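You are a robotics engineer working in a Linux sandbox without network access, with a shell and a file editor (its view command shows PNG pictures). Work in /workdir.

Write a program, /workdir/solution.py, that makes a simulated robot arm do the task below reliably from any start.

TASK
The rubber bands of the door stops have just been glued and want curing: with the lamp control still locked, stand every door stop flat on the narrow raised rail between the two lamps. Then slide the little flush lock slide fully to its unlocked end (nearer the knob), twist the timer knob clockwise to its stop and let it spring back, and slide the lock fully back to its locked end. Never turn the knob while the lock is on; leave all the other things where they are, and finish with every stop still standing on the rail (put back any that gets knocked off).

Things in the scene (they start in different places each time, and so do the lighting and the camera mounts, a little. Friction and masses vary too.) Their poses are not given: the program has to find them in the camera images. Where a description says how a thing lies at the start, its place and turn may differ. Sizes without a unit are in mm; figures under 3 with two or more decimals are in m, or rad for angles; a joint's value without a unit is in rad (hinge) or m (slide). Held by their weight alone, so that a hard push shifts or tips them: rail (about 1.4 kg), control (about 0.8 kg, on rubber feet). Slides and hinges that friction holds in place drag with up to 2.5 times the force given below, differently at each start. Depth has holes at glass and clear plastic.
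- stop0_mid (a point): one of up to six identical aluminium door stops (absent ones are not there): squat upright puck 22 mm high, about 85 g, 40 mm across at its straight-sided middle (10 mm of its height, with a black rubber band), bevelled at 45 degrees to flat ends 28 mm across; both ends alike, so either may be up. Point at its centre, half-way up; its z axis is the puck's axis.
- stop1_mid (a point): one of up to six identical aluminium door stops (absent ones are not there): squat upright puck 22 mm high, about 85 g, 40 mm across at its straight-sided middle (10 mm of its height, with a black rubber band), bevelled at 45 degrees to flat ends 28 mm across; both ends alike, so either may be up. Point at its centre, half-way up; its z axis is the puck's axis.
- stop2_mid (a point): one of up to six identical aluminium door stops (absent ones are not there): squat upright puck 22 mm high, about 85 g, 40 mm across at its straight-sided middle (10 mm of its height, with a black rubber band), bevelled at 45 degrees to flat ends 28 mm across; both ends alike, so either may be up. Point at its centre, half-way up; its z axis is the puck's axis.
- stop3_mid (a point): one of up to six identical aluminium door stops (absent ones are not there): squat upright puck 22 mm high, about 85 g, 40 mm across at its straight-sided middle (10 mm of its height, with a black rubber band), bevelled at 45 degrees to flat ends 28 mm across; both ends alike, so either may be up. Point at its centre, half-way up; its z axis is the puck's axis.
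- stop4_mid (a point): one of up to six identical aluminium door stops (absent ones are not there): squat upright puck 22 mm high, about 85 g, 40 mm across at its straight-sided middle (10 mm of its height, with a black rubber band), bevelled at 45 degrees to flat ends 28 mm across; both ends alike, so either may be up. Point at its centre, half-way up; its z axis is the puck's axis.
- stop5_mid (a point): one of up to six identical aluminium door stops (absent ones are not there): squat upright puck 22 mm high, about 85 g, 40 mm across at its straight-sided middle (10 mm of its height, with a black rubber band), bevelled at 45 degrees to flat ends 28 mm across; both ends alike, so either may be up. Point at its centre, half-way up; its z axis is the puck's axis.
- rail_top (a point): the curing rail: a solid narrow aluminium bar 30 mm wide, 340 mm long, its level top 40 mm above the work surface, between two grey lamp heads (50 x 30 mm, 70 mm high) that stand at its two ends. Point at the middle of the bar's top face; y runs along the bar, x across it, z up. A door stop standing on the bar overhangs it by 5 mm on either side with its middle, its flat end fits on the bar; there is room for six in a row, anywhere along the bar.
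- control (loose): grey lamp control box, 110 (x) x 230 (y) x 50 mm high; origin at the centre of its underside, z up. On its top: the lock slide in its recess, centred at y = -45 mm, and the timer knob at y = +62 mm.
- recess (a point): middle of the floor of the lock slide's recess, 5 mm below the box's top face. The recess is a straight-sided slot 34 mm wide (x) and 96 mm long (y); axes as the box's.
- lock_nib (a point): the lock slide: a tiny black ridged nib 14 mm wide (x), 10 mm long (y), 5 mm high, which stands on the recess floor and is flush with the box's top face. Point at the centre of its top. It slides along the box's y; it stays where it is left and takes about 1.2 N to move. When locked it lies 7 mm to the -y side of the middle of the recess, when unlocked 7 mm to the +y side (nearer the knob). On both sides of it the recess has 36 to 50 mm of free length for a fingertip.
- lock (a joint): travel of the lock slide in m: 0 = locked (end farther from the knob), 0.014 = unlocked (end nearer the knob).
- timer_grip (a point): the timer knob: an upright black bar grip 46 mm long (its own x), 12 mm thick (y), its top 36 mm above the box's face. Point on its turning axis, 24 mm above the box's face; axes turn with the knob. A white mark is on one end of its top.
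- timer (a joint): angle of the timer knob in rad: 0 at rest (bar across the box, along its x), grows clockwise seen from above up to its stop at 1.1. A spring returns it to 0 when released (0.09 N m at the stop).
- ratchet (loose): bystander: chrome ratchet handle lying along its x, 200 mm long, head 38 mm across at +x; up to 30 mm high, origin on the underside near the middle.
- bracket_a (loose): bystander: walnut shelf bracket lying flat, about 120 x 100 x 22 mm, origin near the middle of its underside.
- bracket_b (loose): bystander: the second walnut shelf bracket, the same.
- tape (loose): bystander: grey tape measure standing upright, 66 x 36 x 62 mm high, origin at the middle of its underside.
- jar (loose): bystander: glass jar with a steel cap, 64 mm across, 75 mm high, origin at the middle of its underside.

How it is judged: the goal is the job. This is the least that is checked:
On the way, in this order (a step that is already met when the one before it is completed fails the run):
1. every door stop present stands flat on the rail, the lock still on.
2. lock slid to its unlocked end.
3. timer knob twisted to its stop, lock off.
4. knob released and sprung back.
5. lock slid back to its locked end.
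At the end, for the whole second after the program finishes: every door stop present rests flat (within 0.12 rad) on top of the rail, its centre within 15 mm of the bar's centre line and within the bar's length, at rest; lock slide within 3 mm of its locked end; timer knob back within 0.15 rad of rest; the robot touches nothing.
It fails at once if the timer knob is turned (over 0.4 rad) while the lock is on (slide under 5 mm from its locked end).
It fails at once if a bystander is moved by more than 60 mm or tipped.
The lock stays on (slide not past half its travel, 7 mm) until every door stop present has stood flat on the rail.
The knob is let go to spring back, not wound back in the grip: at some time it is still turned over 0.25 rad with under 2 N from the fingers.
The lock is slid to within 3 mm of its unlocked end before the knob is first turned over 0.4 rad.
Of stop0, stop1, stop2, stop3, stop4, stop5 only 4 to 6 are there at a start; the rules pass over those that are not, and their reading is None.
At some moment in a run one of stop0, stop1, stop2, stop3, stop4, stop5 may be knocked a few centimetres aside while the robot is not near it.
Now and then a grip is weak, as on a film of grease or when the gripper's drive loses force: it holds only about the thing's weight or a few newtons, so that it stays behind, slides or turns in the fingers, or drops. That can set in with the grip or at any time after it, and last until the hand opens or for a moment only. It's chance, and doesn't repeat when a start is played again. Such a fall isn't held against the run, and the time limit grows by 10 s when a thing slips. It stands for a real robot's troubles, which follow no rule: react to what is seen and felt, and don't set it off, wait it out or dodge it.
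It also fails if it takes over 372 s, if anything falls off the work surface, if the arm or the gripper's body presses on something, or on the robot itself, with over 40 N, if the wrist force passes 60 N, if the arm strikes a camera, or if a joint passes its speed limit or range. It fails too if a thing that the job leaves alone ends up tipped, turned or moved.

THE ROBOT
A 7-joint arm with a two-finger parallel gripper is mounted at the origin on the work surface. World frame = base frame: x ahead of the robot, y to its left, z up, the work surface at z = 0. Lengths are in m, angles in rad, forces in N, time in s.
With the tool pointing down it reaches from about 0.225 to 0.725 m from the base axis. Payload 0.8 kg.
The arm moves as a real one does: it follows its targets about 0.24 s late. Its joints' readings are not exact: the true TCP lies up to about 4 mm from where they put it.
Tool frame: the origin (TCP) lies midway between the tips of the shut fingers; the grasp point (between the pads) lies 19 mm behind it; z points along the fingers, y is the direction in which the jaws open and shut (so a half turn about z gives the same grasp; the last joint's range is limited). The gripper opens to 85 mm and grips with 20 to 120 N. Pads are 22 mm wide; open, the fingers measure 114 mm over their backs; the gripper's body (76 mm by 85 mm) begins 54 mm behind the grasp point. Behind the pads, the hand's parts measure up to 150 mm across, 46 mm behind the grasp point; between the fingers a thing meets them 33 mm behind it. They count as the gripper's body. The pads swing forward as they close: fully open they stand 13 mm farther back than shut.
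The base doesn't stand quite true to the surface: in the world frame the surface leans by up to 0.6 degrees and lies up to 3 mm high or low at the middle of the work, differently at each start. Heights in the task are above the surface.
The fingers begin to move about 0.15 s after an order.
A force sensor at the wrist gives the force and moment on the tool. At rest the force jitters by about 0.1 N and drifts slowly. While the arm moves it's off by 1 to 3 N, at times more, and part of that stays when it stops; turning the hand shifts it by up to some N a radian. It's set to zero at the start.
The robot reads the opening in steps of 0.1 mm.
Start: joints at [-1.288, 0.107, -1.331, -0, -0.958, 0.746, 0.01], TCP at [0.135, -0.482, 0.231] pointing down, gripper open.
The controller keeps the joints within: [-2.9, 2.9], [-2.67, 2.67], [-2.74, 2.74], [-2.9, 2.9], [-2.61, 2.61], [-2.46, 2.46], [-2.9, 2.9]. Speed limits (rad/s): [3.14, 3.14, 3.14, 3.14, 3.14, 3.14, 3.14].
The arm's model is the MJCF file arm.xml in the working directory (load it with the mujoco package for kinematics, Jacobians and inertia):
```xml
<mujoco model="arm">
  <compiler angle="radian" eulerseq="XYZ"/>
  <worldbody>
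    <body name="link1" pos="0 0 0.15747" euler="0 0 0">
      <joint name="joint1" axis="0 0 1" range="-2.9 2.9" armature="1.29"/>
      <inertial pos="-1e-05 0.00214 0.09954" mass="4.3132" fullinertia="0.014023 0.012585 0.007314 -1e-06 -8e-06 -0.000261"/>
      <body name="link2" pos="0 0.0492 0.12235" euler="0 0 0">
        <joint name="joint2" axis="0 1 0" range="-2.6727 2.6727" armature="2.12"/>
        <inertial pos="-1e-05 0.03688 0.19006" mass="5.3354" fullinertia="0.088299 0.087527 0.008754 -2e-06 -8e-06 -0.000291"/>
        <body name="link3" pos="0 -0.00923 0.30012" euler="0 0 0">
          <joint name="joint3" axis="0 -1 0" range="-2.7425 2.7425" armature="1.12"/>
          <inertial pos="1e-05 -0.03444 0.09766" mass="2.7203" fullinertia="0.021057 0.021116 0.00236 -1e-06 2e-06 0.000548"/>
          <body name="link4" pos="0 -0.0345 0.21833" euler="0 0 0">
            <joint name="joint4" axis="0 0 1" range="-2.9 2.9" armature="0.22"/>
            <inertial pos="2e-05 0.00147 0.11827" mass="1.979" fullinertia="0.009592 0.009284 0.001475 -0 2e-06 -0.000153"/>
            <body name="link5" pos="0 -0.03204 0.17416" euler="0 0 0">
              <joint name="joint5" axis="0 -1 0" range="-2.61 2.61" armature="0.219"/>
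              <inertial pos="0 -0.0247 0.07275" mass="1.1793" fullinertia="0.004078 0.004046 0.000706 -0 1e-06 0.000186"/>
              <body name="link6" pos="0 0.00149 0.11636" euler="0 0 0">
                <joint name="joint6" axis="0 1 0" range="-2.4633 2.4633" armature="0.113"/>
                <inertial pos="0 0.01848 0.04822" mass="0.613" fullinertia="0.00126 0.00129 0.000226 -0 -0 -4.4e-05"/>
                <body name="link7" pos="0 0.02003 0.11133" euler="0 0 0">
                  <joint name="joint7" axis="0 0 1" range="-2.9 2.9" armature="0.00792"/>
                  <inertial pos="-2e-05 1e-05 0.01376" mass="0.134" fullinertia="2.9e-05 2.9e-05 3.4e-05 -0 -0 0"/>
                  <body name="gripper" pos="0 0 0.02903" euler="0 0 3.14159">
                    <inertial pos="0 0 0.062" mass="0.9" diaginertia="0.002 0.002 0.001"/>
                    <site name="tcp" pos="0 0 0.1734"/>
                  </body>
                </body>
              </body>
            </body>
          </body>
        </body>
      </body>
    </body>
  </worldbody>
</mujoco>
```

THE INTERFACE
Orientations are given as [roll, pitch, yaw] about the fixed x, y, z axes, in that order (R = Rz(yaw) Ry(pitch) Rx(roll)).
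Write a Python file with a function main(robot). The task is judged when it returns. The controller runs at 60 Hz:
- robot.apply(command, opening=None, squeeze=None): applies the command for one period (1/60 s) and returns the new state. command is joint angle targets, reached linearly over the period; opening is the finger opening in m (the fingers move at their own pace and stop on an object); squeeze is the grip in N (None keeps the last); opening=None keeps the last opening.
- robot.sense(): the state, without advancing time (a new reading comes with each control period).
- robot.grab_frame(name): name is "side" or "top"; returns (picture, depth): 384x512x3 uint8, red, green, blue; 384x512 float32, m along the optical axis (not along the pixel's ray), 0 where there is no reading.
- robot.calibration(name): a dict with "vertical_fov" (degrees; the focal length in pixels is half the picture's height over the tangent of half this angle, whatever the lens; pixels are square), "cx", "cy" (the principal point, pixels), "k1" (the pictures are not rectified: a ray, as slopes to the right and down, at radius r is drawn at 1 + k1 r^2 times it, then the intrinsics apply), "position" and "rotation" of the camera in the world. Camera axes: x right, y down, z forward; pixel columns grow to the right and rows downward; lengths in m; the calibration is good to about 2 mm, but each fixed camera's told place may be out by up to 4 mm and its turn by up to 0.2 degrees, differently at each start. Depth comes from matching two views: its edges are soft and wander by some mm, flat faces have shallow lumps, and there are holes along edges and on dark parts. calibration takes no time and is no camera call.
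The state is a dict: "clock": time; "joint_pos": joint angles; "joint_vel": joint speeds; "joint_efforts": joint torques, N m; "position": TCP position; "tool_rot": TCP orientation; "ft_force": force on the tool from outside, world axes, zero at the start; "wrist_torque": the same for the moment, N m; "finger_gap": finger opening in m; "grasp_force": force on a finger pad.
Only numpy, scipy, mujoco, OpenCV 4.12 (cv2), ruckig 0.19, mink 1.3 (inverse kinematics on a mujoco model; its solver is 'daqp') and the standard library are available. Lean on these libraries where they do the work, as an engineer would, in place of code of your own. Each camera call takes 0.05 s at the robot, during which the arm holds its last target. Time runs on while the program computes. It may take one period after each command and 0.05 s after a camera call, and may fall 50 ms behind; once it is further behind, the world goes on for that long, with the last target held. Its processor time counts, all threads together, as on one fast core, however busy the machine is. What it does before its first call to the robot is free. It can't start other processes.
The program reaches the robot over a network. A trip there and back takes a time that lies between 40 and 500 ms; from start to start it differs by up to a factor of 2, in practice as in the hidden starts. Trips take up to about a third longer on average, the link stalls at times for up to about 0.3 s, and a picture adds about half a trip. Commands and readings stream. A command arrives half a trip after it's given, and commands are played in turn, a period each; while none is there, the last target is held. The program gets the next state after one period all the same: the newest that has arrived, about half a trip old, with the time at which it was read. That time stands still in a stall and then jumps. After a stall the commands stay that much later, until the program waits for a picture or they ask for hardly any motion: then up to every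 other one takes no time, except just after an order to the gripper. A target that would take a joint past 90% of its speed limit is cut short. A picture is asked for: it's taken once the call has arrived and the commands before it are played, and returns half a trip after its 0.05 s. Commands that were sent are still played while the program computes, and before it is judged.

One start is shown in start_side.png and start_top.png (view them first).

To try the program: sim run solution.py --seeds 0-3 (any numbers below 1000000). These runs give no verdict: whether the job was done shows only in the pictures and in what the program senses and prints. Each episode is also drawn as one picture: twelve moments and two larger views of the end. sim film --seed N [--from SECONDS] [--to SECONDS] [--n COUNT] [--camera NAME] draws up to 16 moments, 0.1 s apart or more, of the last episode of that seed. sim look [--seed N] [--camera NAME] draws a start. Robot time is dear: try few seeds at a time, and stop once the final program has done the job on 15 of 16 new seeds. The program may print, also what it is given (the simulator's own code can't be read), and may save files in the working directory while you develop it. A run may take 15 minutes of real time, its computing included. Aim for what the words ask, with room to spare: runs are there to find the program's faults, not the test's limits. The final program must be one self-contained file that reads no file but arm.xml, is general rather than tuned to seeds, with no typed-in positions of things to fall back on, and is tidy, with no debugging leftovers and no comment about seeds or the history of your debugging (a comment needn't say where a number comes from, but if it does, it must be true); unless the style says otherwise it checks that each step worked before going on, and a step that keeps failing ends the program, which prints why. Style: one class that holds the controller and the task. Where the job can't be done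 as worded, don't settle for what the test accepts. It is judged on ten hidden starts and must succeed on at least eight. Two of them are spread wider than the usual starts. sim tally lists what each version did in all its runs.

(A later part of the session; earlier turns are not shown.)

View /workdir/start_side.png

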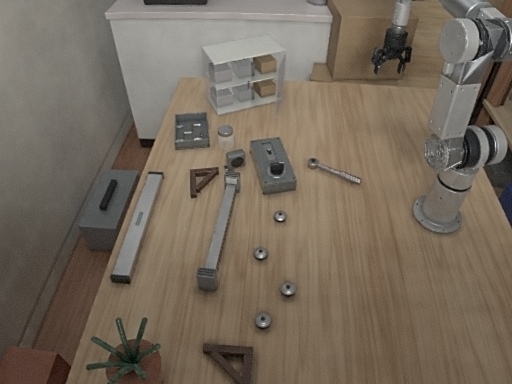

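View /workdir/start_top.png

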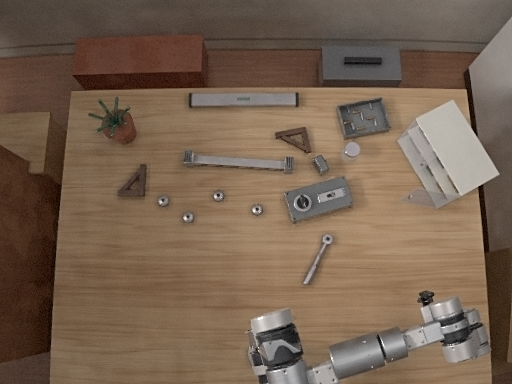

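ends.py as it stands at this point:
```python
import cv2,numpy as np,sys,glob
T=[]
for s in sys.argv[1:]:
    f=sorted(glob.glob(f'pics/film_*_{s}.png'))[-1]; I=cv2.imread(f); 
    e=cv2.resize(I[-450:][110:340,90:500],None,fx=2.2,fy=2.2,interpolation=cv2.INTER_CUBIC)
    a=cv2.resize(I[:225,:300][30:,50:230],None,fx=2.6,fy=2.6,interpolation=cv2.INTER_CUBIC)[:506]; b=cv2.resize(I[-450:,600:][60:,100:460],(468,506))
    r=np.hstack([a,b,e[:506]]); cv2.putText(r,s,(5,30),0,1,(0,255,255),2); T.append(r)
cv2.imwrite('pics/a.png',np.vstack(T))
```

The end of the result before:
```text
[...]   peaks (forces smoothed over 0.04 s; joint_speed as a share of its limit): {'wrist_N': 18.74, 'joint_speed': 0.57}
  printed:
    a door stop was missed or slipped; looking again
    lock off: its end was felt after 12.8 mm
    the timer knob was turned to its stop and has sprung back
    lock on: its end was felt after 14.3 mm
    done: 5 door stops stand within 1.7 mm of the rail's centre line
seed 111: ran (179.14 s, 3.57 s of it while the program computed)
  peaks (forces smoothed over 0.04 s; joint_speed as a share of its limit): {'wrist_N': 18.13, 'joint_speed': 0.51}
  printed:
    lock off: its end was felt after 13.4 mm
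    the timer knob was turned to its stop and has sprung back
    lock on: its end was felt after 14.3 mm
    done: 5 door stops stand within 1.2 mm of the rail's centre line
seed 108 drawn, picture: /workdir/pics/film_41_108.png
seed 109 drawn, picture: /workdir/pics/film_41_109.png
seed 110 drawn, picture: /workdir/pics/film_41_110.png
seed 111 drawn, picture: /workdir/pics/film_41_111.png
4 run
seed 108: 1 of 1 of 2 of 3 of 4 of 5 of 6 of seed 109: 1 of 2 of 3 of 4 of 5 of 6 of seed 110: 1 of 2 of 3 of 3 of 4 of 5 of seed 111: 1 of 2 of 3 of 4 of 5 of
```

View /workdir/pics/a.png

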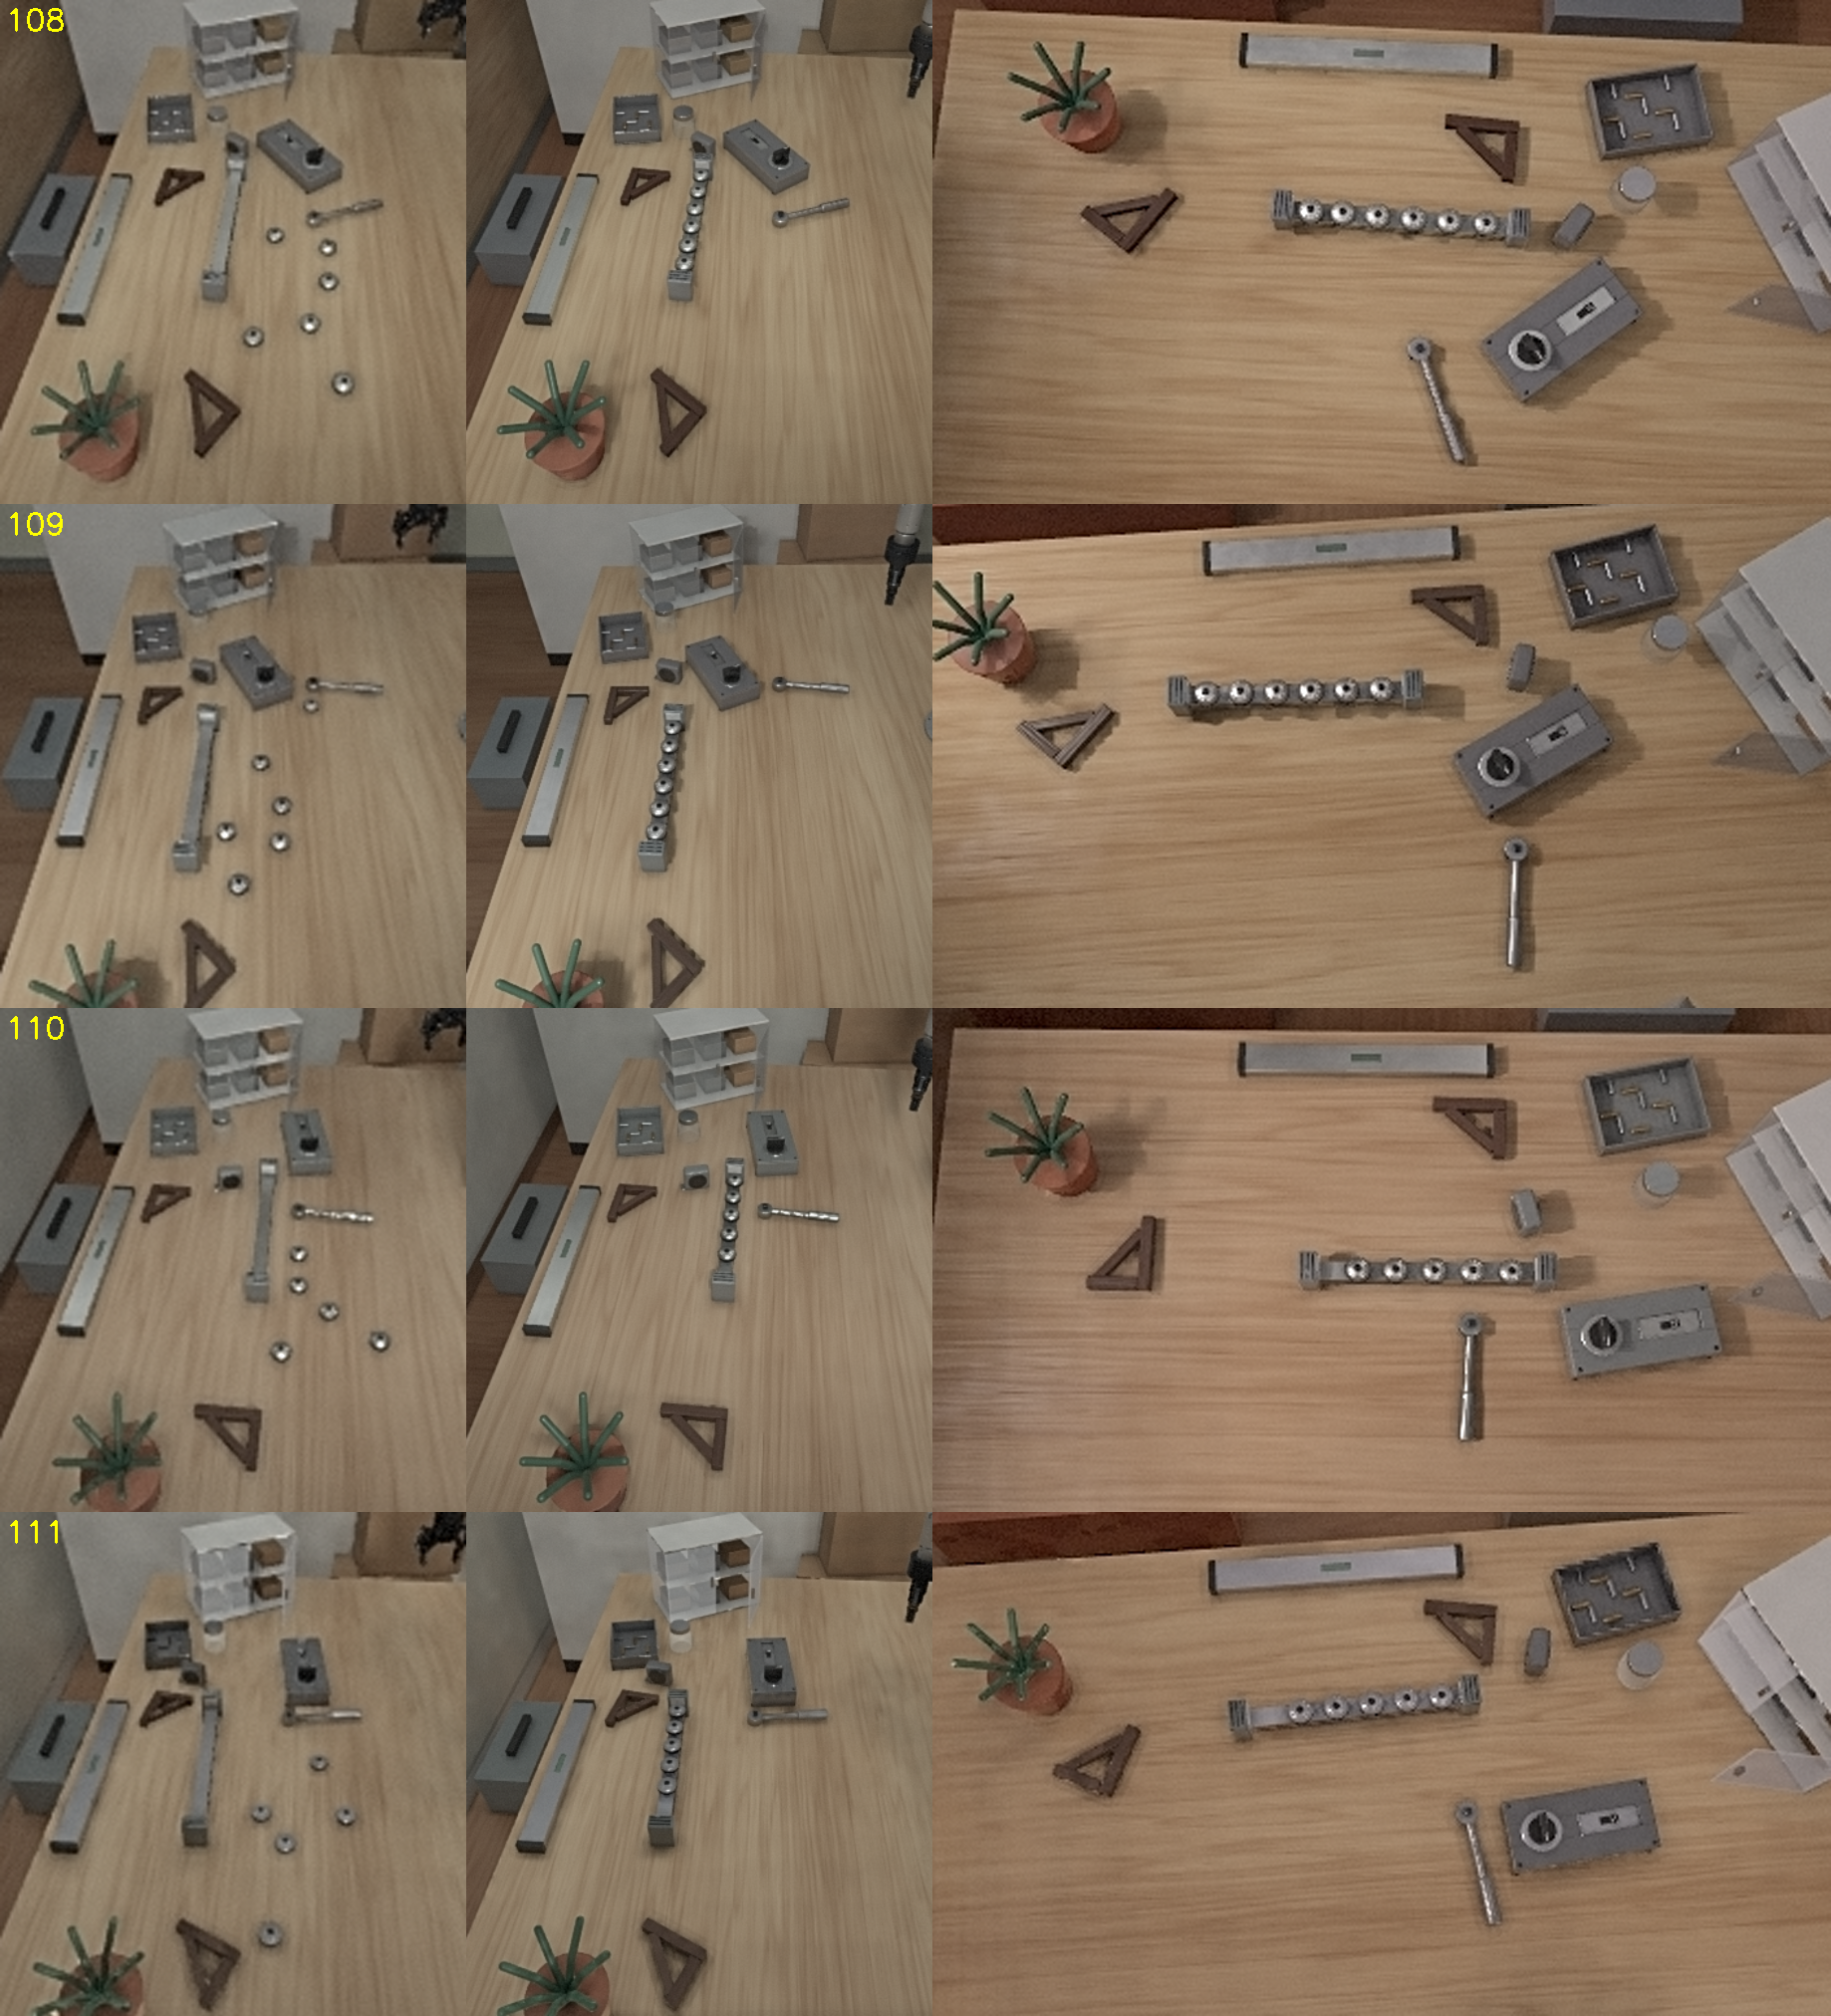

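```bash
cd /workdir; sim run solution.py --seeds 112-115 > o4.txt; grep -v 'door stops are on' o4.txt; grep -oE '^seed [0-9]+:|[0-9] of' o4.txt | tr '\n' ' '; python ends.py 112 113 114 115; sim tally | tail -20
```

View /workdir/pics/a.png

```text
seed 112: ran (191.97 s, 3.32 s of it while the program computed)
  peaks (forces smoothed over 0.04 s; joint_speed as a share of its limit): {'wrist_N': 17.87, 'joint_speed': 0.62}
  printed:
    a door stop was missed or slipped; looking again
    a door stop was missed or slipped; looking again
    lock off: its end was felt after 13.1 mm
    the timer knob was turned to its stop and has sprung back
    lock on: its end was felt after 14.3 mm
    done: 4 door stops stand within 4.5 mm of the rail's centre line
seed 113: ran (160.4 s, 3.26 s of it while the program computed)
  peaks (forces smoothed over 0.04 s; joint_speed as a share of its limit): {'wrist_N': 17.89, 'joint_speed': 0.49}
  printed:
    lock off: its end was felt after 14.0 mm
    the timer knob was turned to its stop and has sprung back
    lock on: its end was felt after 14.4 mm
    done: 4 door stops stand within 2.8 mm of the rail's centre line
seed 114: ran (162.72 s, 2.98 s of it while the program computed)
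  peaks (forces smoothed over 0.04 s; joint_speed as a share of its limit): {'wrist_N': 17.95, 'joint_speed': 0.48}
  printed:
    lock off: its end was felt after 13.7 mm
    the timer knob was turned to its stop and has sprung back
    lock on: its end was felt after 14.1 mm
    done: 4 door stops stand within 1.0 mm of the rail's centre line
seed 115: stopped at 152.77 s: joint 7 passed its speed limit (152.77 s, 5.97 s of it while the program computed)
  peaks (forces smoothed over 0.04 s; joint_speed as a share of its limit): {'wrist_N': 8.56, 'joint_speed': 1.52}
  printed:
    a door stop does not lie flat
seed 112 drawn, picture: /workdir/pics/film_45_112.png
seed 113 drawn, picture: /workdir/pics/film_45_113.png
seed 114 drawn, picture: /workdir/pics/film_45_114.png
seed 115 drawn, picture: /workdir/pics/film_45_115.png
4 run
seed 112: 1 of 2 of 2 of 3 of 3 of 4 of seed 113: 1 of 2 of 3 of 4 of seed 114: 1 of 2 of 3 of 4 of seed 115: 1 of 2 of 3 of 4 of 5 of 6 of version 1, cap.py: 1 runs, on seeds 0; peak wrist force 1 N, highest fall 0 mm, largest shift of a thing to be left alone 0 mm
version 2, cap.py: 15 runs, on seeds 1-15; peak wrist force 1 N, highest fall 0 mm, largest shift of a thing to be left alone 0 mm
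version 3, arm0.py: 1 runs, on seeds 0; peak wrist force 14 N, highest fall 0 mm, largest shift of a thing to be left alone 0 mm
version 4, dev.py: 1 runs, on seeds 0; peak wrist force 13 N, highest fall 0 mm, largest shift of a thing to be left alone 0 mm
version 5, dev.py: 1 runs, on seeds 0; peak wrist force 12 N, highest fall 13 mm, largest shift of a thing to be left alone 0 mm
version 6, dev.py: 2 runs, on seeds 0-1; peak wrist force 19 N, highest fall 0 mm, largest shift of a thing to be left alone 0 mm
version 7, dev.py: 1 runs, on seeds 10; peak wrist force 19 N, highest fall 6 mm, largest shift of a thing to be left alone 0 mm
version 8, dev.py: 1 runs, on seeds 13; peak wrist force 10 N, highest fall 0 mm, largest shift of a thing to be left alone 0 mm
version 9, dev.py: 1 runs, on seeds 13; peak wrist force 10 N, highest fall 0 mm, largest shift of a thing to be left alone 0 mm
version 10, dev.py: 1 runs, on seeds 13; peak wrist force 10 N, highest fall 10 mm, largest shift of a thing to be left alone 0 mm
version 11, dev.py: 4 runs, on seeds 1-4; peak wrist force 18 N, highest fall 11 mm, largest shift of a thing to be left alone 0 mm
version 12, solution.py as it stands: 16 runs, on seeds 100-115; peak wrist force 19 N, highest fall 0 mm, largest shift of a thing to be left alone 2 mm
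```

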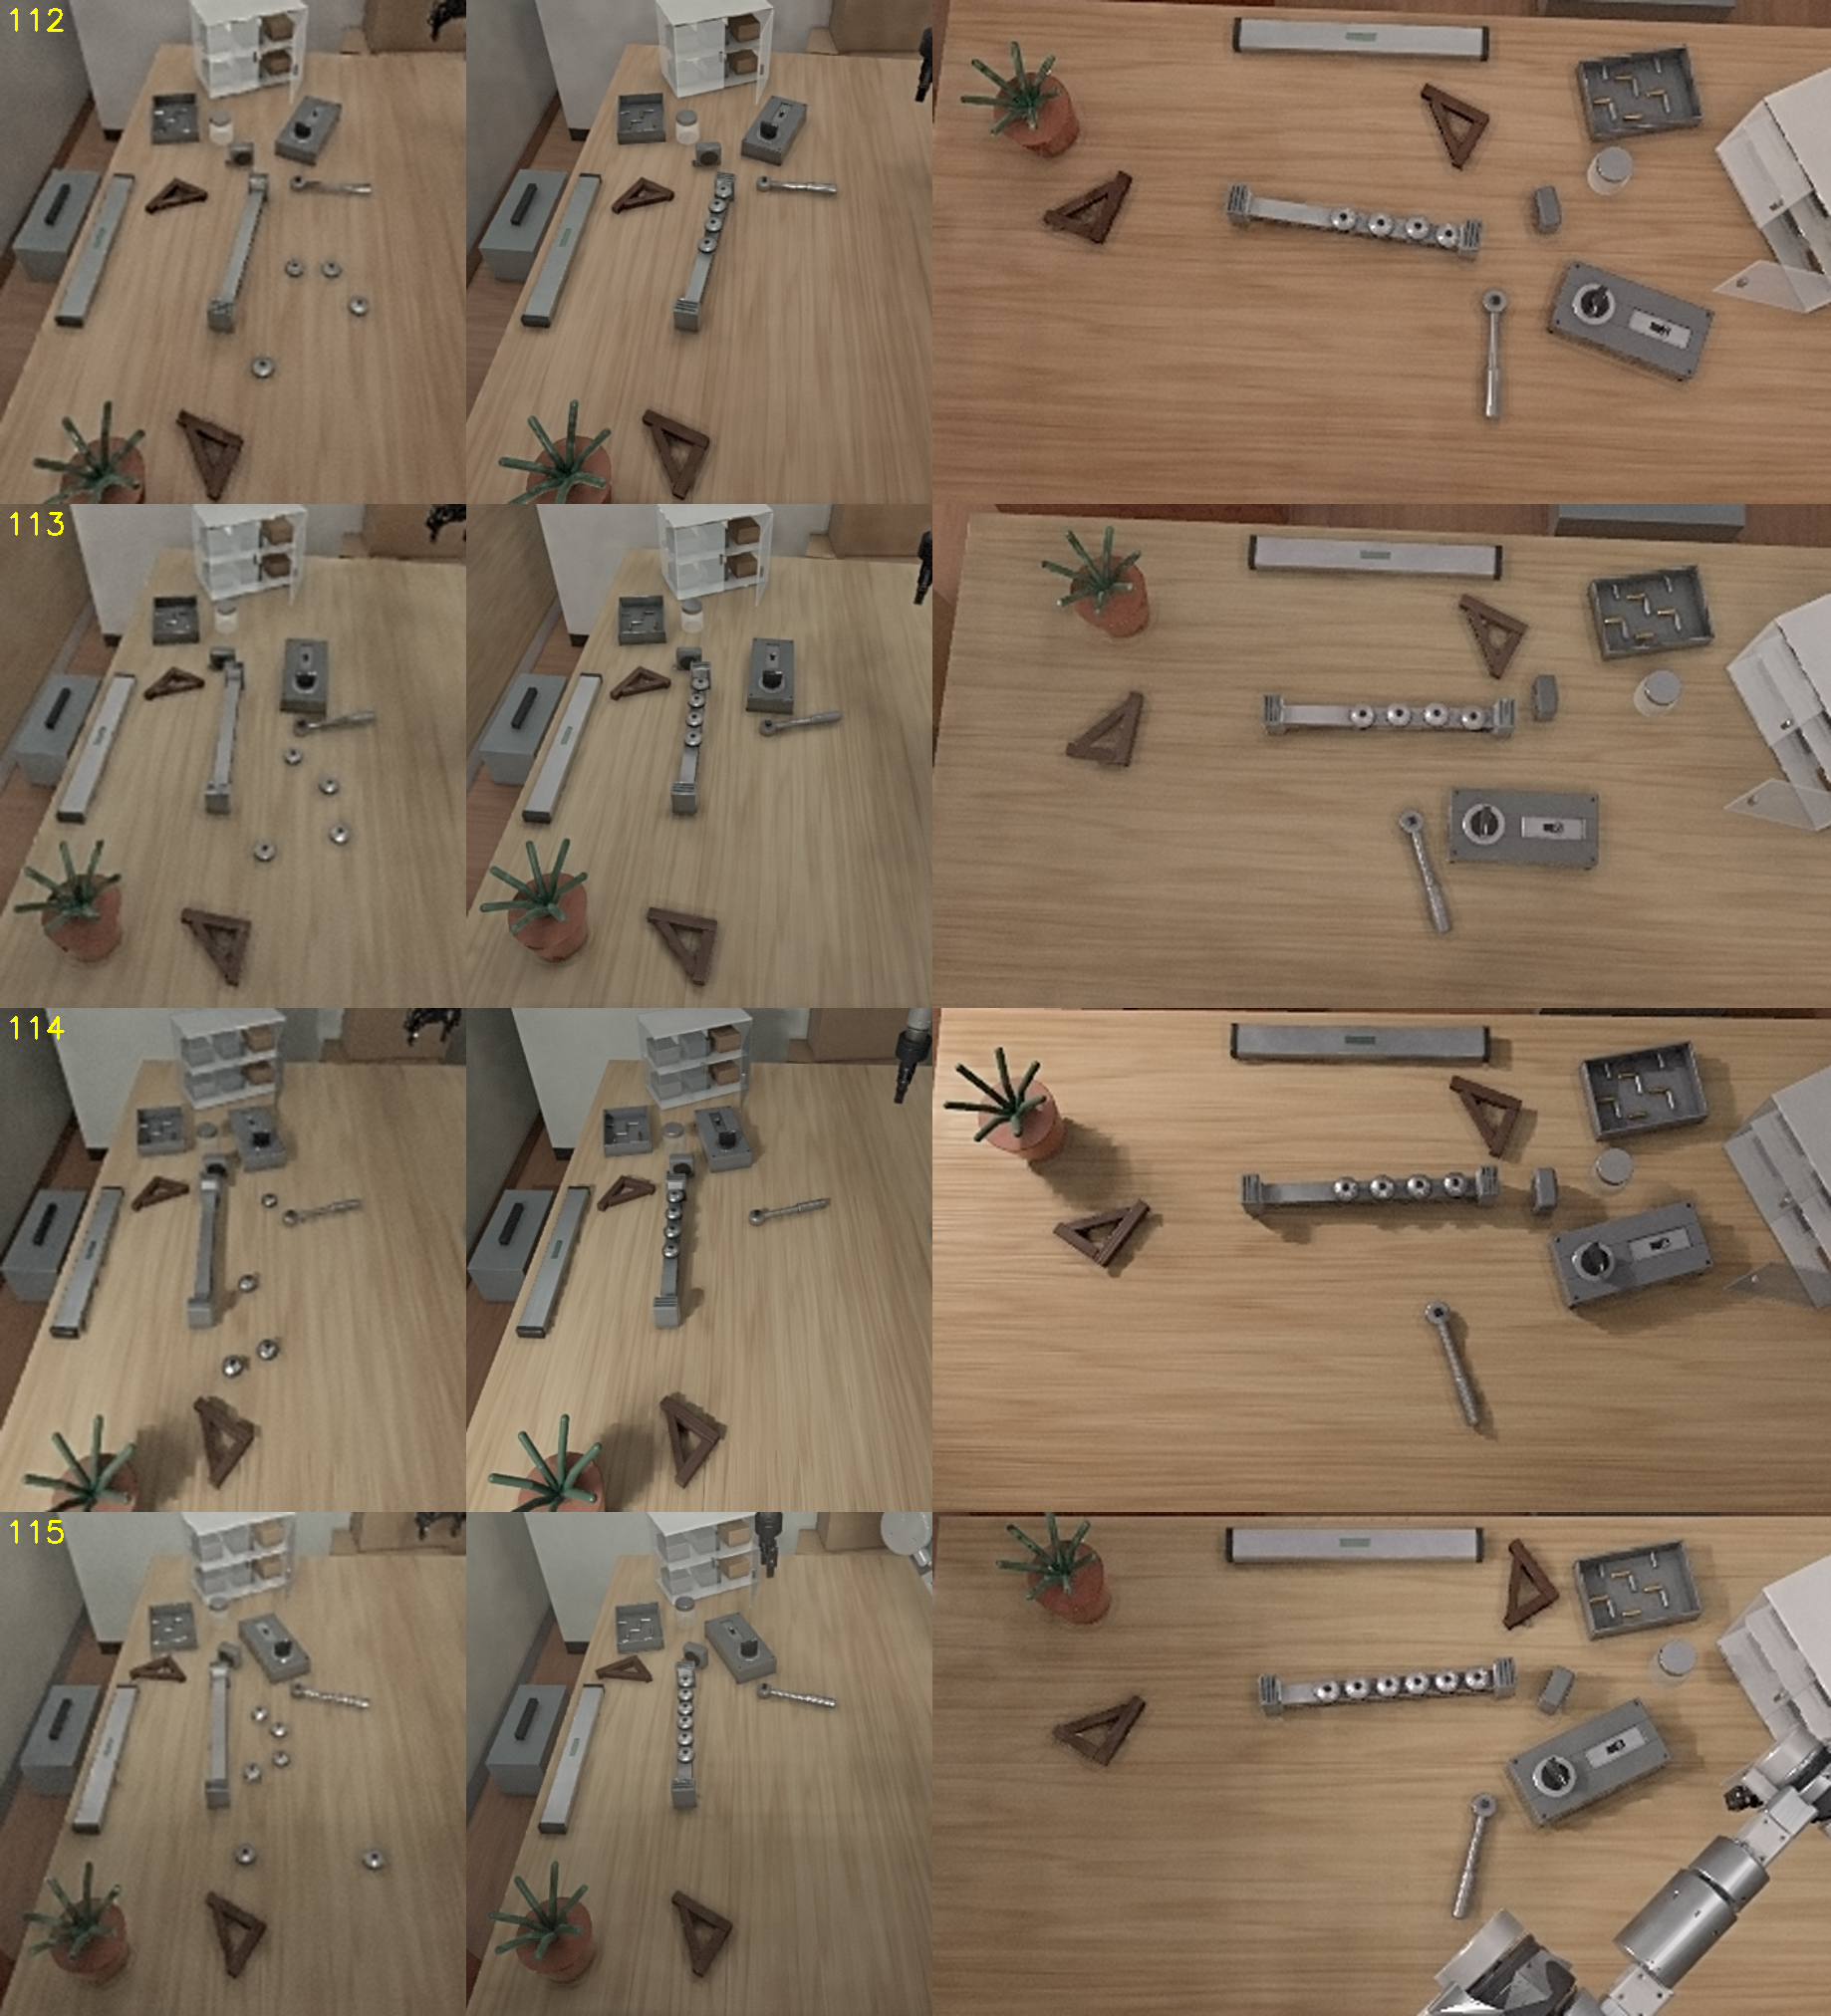

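```bash
cd /workdir; sed -n '/^seed 115:/,/drawn/p' o4.txt; python -c "
import cv2,numpy as np
I=cv2.imread('pics/film_45_112.png')[-450:]
a=cv2.resize(I[180:240,210:350],None,fx=7,fy=7,interpolation=cv2.INTER_CUBIC); b=cv2.resize(I[170:260,850:940],(420,420),interpolation=cv2.INTER_CUBIC)
cv2.imwrite('pics/a.png',np.hstack([a,b]))"; grep -nE 'seed|debug|open\(|pickle' solution.py; mkdir -p scratch; mv abuse.py arm0.py boxonly.py cap.py dev.py ed.py ends.py hook.py lg.py m.py m2.py m3.py off.py pl.py pp.py v.py log.npy o?.txt data logs scratch/; rm -rf __pycache__; ls; sim tally | tail -1
```

View /workdir/pics/a.png

```text
seed 115: stopped at 152.77 s: joint 7 passed its speed limit (152.77 s, 5.97 s of it while the program computed)
  peaks (forces smoothed over 0.04 s; joint_speed as a share of its limit): {'wrist_N': 8.56, 'joint_speed': 1.52}
  printed:
    1 of 7 door stops are on the rail
    2 of 7 door stops are on the rail
    3 of 7 door stops are on the rail
    4 of 7 door stops are on the rail
    5 of 7 door stops are on the rail
    6 of 7 door stops are on the rail
    a door stop does not lie flat
seed 112 drawn, picture: /workdir/pics/film_45_112.png
arm.xml
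pics
scratch
solution.py
start_side.png
start_top.png
version 12, solution.py as it stands: 16 runs, on seeds 100-115; peak wrist force 19 N, highest fall 0 mm, largest shift of a thing to be left alone 2 mm
```

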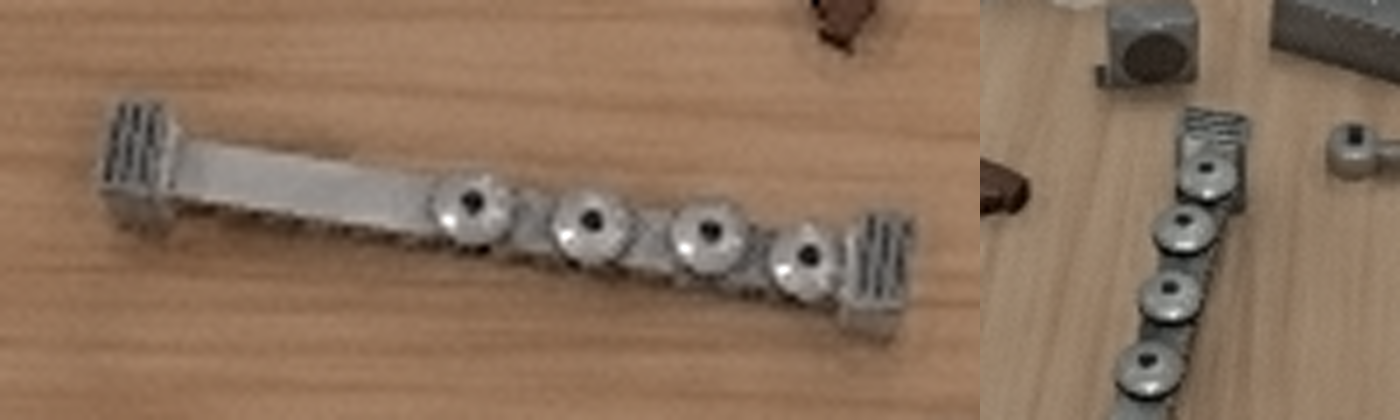

